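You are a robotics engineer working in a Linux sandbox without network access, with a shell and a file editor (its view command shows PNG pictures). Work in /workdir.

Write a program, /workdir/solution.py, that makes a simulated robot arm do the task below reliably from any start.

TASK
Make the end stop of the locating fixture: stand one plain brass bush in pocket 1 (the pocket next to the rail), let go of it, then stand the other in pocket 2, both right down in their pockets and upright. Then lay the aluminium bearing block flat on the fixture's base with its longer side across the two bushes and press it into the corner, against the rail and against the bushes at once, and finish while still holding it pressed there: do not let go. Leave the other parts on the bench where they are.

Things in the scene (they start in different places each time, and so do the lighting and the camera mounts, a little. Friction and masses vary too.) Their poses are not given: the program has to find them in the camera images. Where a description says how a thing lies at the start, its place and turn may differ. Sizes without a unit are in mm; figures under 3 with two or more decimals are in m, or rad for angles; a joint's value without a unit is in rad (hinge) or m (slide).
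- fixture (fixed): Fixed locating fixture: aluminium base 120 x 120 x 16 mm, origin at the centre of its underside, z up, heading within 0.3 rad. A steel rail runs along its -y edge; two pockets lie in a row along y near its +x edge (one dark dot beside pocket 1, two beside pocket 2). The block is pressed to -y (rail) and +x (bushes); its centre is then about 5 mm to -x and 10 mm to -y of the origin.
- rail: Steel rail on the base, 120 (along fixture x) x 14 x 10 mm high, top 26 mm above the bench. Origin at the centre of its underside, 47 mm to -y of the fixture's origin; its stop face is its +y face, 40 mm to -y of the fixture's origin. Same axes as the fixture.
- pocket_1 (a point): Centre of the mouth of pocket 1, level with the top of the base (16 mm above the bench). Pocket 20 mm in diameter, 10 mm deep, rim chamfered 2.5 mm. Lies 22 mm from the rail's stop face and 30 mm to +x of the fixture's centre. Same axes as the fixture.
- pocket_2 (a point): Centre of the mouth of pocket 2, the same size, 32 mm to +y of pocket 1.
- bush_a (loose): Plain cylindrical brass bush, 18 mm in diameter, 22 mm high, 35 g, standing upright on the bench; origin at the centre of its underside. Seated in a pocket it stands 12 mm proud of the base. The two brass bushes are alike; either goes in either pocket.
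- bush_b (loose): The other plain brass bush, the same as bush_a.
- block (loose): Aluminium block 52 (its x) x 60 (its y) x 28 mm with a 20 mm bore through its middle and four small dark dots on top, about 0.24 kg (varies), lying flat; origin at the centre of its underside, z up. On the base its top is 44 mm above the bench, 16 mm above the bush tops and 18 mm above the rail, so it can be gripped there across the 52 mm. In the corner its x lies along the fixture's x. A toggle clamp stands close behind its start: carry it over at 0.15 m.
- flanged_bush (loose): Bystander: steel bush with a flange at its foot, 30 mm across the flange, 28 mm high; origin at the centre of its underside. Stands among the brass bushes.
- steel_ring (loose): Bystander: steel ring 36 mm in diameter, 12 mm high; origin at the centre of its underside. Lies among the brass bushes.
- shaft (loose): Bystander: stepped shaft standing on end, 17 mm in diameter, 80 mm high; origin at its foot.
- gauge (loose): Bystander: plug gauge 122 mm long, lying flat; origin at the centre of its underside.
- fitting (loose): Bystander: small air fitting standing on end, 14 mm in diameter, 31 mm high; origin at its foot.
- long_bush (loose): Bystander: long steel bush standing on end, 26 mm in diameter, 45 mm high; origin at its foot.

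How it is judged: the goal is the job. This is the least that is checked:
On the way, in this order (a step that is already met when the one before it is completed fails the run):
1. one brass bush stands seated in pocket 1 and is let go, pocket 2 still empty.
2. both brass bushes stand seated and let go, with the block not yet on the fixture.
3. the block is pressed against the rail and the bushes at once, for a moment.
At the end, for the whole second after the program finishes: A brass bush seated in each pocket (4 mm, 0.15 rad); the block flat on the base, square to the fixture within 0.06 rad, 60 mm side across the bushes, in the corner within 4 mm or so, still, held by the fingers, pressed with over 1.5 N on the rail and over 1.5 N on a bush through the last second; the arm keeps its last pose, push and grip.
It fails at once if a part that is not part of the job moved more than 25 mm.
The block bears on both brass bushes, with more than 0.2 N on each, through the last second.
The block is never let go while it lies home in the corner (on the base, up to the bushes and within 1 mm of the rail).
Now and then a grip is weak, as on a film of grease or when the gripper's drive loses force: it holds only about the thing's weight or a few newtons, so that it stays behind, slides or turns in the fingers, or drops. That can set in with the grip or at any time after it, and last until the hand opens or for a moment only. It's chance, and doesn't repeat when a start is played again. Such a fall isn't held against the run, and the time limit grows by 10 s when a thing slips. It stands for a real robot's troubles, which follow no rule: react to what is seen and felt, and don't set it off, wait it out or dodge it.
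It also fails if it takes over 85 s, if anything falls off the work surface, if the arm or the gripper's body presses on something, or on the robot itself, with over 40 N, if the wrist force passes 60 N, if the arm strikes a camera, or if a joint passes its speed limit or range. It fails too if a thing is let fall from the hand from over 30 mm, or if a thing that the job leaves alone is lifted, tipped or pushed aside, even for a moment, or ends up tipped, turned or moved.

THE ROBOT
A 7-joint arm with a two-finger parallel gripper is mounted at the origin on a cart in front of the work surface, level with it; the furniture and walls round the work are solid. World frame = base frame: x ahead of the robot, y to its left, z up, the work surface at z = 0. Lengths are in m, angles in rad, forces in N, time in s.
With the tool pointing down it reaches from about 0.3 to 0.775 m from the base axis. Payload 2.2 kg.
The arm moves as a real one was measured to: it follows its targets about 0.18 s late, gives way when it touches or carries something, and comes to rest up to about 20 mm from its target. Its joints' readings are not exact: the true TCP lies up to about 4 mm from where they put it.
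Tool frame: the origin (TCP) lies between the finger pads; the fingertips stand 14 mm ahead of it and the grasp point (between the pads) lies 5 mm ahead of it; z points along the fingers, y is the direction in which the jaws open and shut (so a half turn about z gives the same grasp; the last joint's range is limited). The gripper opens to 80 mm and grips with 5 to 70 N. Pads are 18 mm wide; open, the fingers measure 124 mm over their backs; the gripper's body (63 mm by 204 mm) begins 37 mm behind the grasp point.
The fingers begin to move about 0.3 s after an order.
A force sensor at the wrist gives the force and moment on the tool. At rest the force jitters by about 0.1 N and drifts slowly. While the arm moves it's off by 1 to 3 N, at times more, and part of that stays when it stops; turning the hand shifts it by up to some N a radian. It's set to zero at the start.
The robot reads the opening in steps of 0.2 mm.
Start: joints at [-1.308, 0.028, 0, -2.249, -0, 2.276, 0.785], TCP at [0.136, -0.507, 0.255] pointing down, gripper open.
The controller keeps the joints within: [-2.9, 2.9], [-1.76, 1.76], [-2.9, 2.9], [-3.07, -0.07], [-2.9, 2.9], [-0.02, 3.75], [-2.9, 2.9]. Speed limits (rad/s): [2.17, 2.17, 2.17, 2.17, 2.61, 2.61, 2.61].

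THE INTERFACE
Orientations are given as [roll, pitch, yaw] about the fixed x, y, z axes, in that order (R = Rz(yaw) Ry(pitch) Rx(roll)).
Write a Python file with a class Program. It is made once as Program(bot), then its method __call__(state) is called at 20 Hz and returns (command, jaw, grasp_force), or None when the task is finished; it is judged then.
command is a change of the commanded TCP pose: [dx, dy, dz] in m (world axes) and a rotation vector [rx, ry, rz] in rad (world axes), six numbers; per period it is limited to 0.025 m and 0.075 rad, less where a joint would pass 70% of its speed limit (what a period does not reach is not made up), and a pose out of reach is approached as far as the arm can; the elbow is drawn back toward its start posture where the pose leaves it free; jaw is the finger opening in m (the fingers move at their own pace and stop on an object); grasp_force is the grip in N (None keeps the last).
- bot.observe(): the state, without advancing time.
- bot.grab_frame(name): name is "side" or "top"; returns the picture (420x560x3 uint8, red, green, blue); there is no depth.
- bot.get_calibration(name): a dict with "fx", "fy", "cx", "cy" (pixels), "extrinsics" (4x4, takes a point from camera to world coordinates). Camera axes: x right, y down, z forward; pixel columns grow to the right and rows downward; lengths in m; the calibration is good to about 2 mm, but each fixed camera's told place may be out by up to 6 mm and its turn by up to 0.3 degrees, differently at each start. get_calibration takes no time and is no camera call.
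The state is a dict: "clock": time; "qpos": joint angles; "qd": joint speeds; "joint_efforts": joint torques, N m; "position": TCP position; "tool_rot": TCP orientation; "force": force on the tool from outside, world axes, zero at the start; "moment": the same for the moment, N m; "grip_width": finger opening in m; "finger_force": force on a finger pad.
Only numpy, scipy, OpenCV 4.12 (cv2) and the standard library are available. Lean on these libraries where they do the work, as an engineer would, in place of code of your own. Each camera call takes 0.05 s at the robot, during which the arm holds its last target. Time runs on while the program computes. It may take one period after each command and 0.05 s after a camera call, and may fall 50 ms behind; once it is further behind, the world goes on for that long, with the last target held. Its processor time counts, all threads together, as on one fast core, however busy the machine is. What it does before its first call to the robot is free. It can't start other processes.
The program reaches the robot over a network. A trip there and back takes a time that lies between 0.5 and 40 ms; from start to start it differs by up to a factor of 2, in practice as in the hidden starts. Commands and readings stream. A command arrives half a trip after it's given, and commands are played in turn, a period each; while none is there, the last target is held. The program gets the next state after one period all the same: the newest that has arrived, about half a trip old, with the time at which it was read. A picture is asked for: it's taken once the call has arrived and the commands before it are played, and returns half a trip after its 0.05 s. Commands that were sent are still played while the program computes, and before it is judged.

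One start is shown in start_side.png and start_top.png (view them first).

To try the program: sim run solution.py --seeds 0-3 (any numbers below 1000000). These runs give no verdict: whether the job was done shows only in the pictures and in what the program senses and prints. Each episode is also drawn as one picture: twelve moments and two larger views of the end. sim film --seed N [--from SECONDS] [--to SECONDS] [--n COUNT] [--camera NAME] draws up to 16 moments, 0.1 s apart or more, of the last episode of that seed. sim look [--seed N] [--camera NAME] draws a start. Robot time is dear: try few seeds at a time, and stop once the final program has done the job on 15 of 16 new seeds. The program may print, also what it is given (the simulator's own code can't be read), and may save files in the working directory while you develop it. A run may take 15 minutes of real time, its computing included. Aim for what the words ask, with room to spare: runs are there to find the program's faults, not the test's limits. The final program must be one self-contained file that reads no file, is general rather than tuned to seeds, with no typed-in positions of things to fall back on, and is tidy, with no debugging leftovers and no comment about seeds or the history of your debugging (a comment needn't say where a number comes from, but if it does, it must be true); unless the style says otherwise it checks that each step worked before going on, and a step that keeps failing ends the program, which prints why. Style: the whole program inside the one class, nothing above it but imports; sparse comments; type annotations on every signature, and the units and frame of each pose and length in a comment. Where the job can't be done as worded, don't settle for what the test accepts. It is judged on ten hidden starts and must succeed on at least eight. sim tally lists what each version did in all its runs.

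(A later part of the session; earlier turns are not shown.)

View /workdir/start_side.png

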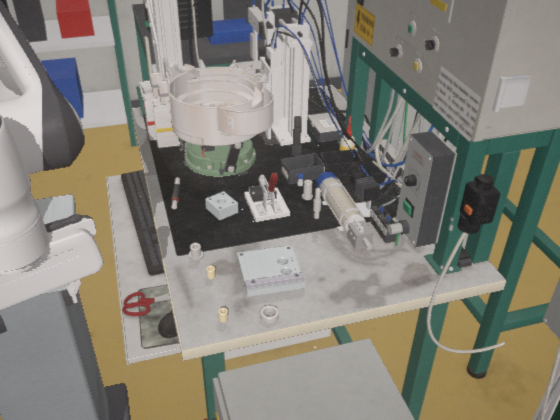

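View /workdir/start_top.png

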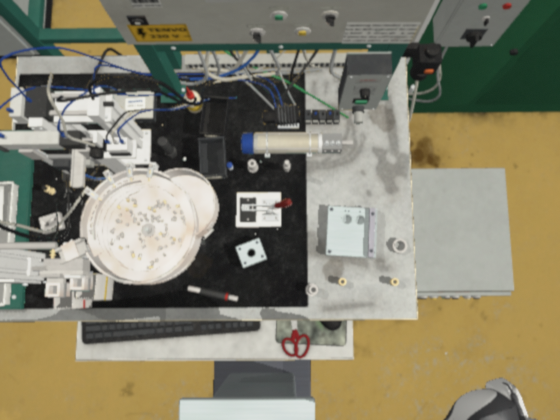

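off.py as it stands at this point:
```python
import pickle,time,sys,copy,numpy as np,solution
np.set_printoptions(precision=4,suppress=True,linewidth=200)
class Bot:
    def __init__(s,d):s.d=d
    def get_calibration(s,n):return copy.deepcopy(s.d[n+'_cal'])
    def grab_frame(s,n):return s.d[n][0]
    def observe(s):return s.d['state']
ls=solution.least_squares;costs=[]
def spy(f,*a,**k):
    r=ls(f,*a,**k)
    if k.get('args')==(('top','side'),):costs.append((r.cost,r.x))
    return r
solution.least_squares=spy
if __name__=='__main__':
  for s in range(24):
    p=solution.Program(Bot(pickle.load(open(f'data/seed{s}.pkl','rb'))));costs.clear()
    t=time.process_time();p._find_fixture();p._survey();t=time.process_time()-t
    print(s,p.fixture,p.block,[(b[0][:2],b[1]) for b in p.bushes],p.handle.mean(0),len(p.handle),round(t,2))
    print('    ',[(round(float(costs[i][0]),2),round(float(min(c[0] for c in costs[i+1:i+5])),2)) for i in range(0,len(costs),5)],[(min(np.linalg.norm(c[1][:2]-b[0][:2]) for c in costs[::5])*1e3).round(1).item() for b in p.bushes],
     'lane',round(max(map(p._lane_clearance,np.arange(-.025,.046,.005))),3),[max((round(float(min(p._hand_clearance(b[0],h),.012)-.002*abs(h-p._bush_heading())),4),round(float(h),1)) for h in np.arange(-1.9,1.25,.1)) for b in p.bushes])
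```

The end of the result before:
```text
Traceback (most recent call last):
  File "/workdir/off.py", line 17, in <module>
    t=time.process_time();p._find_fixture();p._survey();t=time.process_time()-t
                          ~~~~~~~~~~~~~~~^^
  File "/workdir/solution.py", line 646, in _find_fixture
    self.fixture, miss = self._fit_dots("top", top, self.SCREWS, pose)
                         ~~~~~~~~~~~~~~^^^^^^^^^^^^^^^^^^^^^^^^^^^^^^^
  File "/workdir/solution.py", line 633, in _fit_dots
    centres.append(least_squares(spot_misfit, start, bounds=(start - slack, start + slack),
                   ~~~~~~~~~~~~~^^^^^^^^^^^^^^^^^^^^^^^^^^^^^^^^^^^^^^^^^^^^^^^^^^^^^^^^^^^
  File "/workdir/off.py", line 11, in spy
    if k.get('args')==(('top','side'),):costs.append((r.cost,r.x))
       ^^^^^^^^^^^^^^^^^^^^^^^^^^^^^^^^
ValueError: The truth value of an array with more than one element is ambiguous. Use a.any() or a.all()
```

```bash
cd /workdir; sed -i "s/if k.get('args')==(('top','side'),)/if len(k.get('args',()))==1 and len(k['args'][0])==2/" off.py; OMP_NUM_THREADS=1 python3 off.py; wc solution.py
```

```text
0 [ 0.5538 -0.2807 -0.2915] [ 0.4867 -0.0542  0.028   0.2482] [(array([ 0.483 , -0.3646]), None), (array([ 0.4334, -0.2599]), None)] [ 0.6003 -0.092 ] 137 0.51
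     [(0.07, 0.12), (0.06, 0.1)] [2.0, 0.9] lane 0.034 [(0.01, 0.4), (0.012, -0.3)]
1 [ 0.5948 -0.2046  0.2682] [ 0.4745 -0.0644  0.028  -0.0445] [(array([ 0.4535, -0.1674]), None), (array([ 0.3983, -0.3076]), None)] [ 0.5925 -0.0847] 123 0.5
     [(0.04, 0.09), (0.04, 0.12)] [0.4, 0.6] lane 0.034 [(-0.0032, 0.1), (0.0119, 0.0)]
2 [ 0.616  -0.2633 -0.2464] [ 0.4569 -0.0584  0.028  -0.7354] [(array([ 0.4621, -0.2191]), None), (array([ 0.4131, -0.3076]), None)] [ 0.6019 -0.0901] 127 0.48
     [(0.1, 0.12), (0.08, 0.1)] [0.8, 1.9] lane 0.035 [(0.0117, -0.1), (0.0119, -0.2)]
3 [ 0.5775 -0.2299  0.0506] [ 0.4797 -0.0435  0.028  -0.2118] [(array([ 0.4656, -0.1419]), None), (array([ 0.4244, -0.2949]), None)] [ 0.5965 -0.0964] 118 0.49
     [(0.03, 0.09), (0.04, 0.1)] [0.5, 0.7] lane 0.035 [(0.0118, -0.2), (0.0106, 0.6)]
4 [ 0.5957 -0.2601 -0.2554] [ 0.4439 -0.0354  0.028  -0.1519] [(array([ 0.4703, -0.2355]), None), (array([ 0.5064, -0.0858]), None)] [ 0.5903 -0.0898] 118 0.49
     [(0.07, 0.14), (0.11, 0.12)] [0.8, 1.2] lane 0.034 [(0.0119, -0.2), (0.0105, -1.0)]
5 [ 0.6316 -0.2275 -0.1294] [ 0.4732 -0.0527  0.028  -0.2999] [(array([ 0.4354, -0.2017]), np.float64(1.4735811287380918)), (array([ 0.4119, -0.3473]), None)] [ 0.5954 -0.0926] 112 0.49
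     [(0.17, 0.2), (0.2, 0.16)] [0.1, 1.3] lane 0.035 [(0.0113, -0.5), (0.0112, -0.5)]
6 [ 0.5931 -0.3177 -0.0744] [ 0.445   0.0166  0.028  -0.2371] [(array([ 0.5005, -0.175 ]), None), (array([ 0.3845, -0.3546]), None)] [ 0.5974 -0.0932] 92 0.51
     [(0.07, 0.1), (0.1, 0.16)] [0.5, 2.1] lane 0.035 [(0.0052, 0.2), (0.012, -0.1)]
7 [ 0.5833 -0.2427 -0.1347] [ 0.4566 -0.04    0.028   0.0119] [(array([ 0.4625, -0.1873]), None), (array([ 0.3854, -0.3523]), None)] [ 0.5977 -0.0917] 129 0.5
     [(0.07, 0.11), (0.1, 0.12)] [0.8, 1.2] lane 0.034 [(0.0092, -1.2), (0.0119, -0.1)]
8 [ 0.5821 -0.1972  0.1693] [ 0.4607  0.0085  0.028  -0.15  ] [(array([ 0.4801, -0.2102]), np.float64(1.374409160923572)), (array([ 0.4663, -0.0801]), None)] [ 0.596  -0.0938] 124 0.48
     [(0.08, 0.1), (0.14, 0.13)] [0.9, 0.4] lane 0.029 [(0.0097, 0.8), (0.0108, 0.5)]
9 [ 0.5884 -0.3023 -0.0768] [0.4571 0.018  0.036  0.6336] [(array([ 0.4543, -0.2388]), None), (array([ 0.4671, -0.1285]), None)] [ 0.6045 -0.0902] 119 0.49
     [(0.06, 0.09), (0.1, 0.15)] [1.0, 0.7] lane 0.032 [(0.0102, 0.8), (0.0104, 0.7)]
10 [ 0.5714 -0.2943 -0.2107] [ 0.4888 -0.0546  0.028   0.4335] [(array([ 0.4126, -0.2558]), None), (array([ 0.424, -0.119]), None)] [ 0.5967 -0.0907] 88 0.49
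     [(0.04, 0.12), (0.07, 0.1)] [1.1, 0.9] lane 0.034 [(0.012, -0.2), (0.012, -0.2)]
11 [ 0.5542 -0.1883 -0.2812] [ 0.4727 -0.0114  0.028   0.4939] [(array([ 0.4956, -0.2946]), None), (array([ 0.4257, -0.3566]), None)] [ 0.5892 -0.0921] 136 0.47
     [(0.08, 0.1), (0.09, 0.11)] [1.9, 2.2] lane 0.017 [(0.0085, -1.6), (0.012, -0.3)]
12 [ 0.5903 -0.2027 -0.1951] [ 0.4199 -0.075   0.028  -0.2934] [(array([ 0.4849, -0.1105]), None), (array([ 0.4177, -0.2966]), None)] [ 0.5965 -0.0884] 119 0.46
     [(0.05, 0.09), (0.1, 0.12)] [0.6, 2.2] lane 0.03 [(0.0114, -0.5), (0.0114, -0.5)]
13 [ 0.5784 -0.2392  0.0961] [ 0.4521 -0.0096  0.028  -0.379 ] [(array([ 0.4512, -0.1867]), None), (array([ 0.4097, -0.2591]), None)] [ 0.6003 -0.09  ] 96 0.46
     [(0.04, 0.1), (0.06, 0.11)] [0.5, 0.6] lane 0.035 [(0.012, -0.1), (0.012, -0.1)]
14 [ 0.5766 -0.2288 -0.1807] [ 0.4704 -0.0156  0.028   0.2534] [(array([ 0.4634, -0.0889]), None), (array([ 0.3902, -0.1669]), None)] [ 0.5945 -0.0857] 122 0.46
     [(0.04, 0.13), (0.05, 0.11)] [0.2, 0.8] lane 0.028 [(0.0114, -0.5), (0.0069, -0.3)]
15 [ 0.571  -0.2304 -0.2754] [ 0.449   0.0075  0.028  -0.1316] [(array([ 0.4812, -0.319 ]), None), (array([ 0.4336, -0.0635]), None)] [ 0.5973 -0.0908] 65 0.55
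     [(0.09, 0.11), (0.92, 0.91), (0.18, 0.2)] [0.6, 0.6] lane 0.027 [(0.0106, 0.4), (0.012, -0.3)]
16 [ 0.6022 -0.2455 -0.0909] [ 0.4868 -0.027   0.028   0.5044] [(array([ 0.4475, -0.319 ]), None), (array([ 0.4236, -0.119 ]), None)] [ 0.594  -0.0971] 120 0.47
     [(0.04, 0.1), (0.07, 0.09)] [1.7, 0.2] lane 0.02 [(0.0062, -0.4), (0.012, -0.1)]
17 [ 0.5888 -0.2596 -0.0781] [ 0.4241 -0.018   0.028   0.1515] [(array([ 0.3915, -0.2945]), None), (array([ 0.428 , -0.1295]), None)] [ 0.5912 -0.0889] 92 0.45
     [(0.04, 0.11), (0.07, 0.11)] [0.9, 0.2] lane 0.035 [(0.0088, 1.2), (0.012, -0.1)]
18 [ 0.5751 -0.2418 -0.2518] [ 0.4415 -0.0539  0.028  -0.1837] [(array([ 0.4476, -0.2451]), None), (array([ 0.4983, -0.1121]), None)] [ 0.5978 -0.0868] 120 0.46
     [(0.04, 0.15), (0.07, 0.13)] [0.5, 0.9] lane 0.022 [(0.0119, -0.2), (0.0101, -1.2)]
19 [ 0.6387 -0.2422 -0.263 ] [ 0.4614 -0.0124  0.028   0.1072] [(array([ 0.4913, -0.2782]), None), (array([ 0.4828, -0.1181]), None)] [ 0.5996 -0.0851] 97 0.46
     [(0.03, 0.09), (0.06, 0.1)] [0.7, 0.4] lane 0.035 [(0.0103, -1.1), (0.0111, -0.4)]
20 [ 0.5312 -0.2852  0.017 ] [ 0.4211 -0.0684  0.033   0.3917] [(array([ 0.4522, -0.3892]), None), (array([ 0.3827, -0.2726]), None)] [ 0.5945 -0.0989] 118 0.47
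     [(0.07, 0.12), (0.09, 0.14)] [1.0, 1.0] lane 0.034 [(0.0101, 0.0), (0.0092, 0.5)]
21 [ 0.6139 -0.2391  0.1777] [ 0.4885 -0.0658  0.028  -0.4189] [(array([ 0.4658, -0.244 ]), None), (array([ 0.4505, -0.1295]), None)] [ 0.604  -0.0938] 41 0.49
     [(0.04, 0.11), (0.06, 0.11)] [1.3, 0.9] lane 0.035 [(0.0096, 0.6), (0.012, -0.1)]
22 [ 0.5534 -0.2479  0.196 ] [ 0.4985 -0.01    0.028   0.0143] [(array([ 0.4403, -0.2548]), None), (array([ 0.4641, -0.0906]), None)] [ 0.5948 -0.0941] 117 0.46
     [(0.07, 0.13), (0.11, 0.15)] [1.1, 0.8] lane 0.021 [(-0.0075, -0.9), (0.011, -0.6)]
23 [ 0.5924 -0.2854 -0.2363] [ 0.4511 -0.0212  0.028  -0.114 ] [(array([ 0.4802, -0.1851]), None), (array([ 0.3948, -0.2126]), None)] [ 0.5973 -0.0942] 139 0.49
     [(0.07, 0.11), (0.08, 0.12)] [0.5, 1.1] lane 0.035 [(0.0113, 0.0), (0.0019, -1.2)]
  781  4673 41829 solution.py
```

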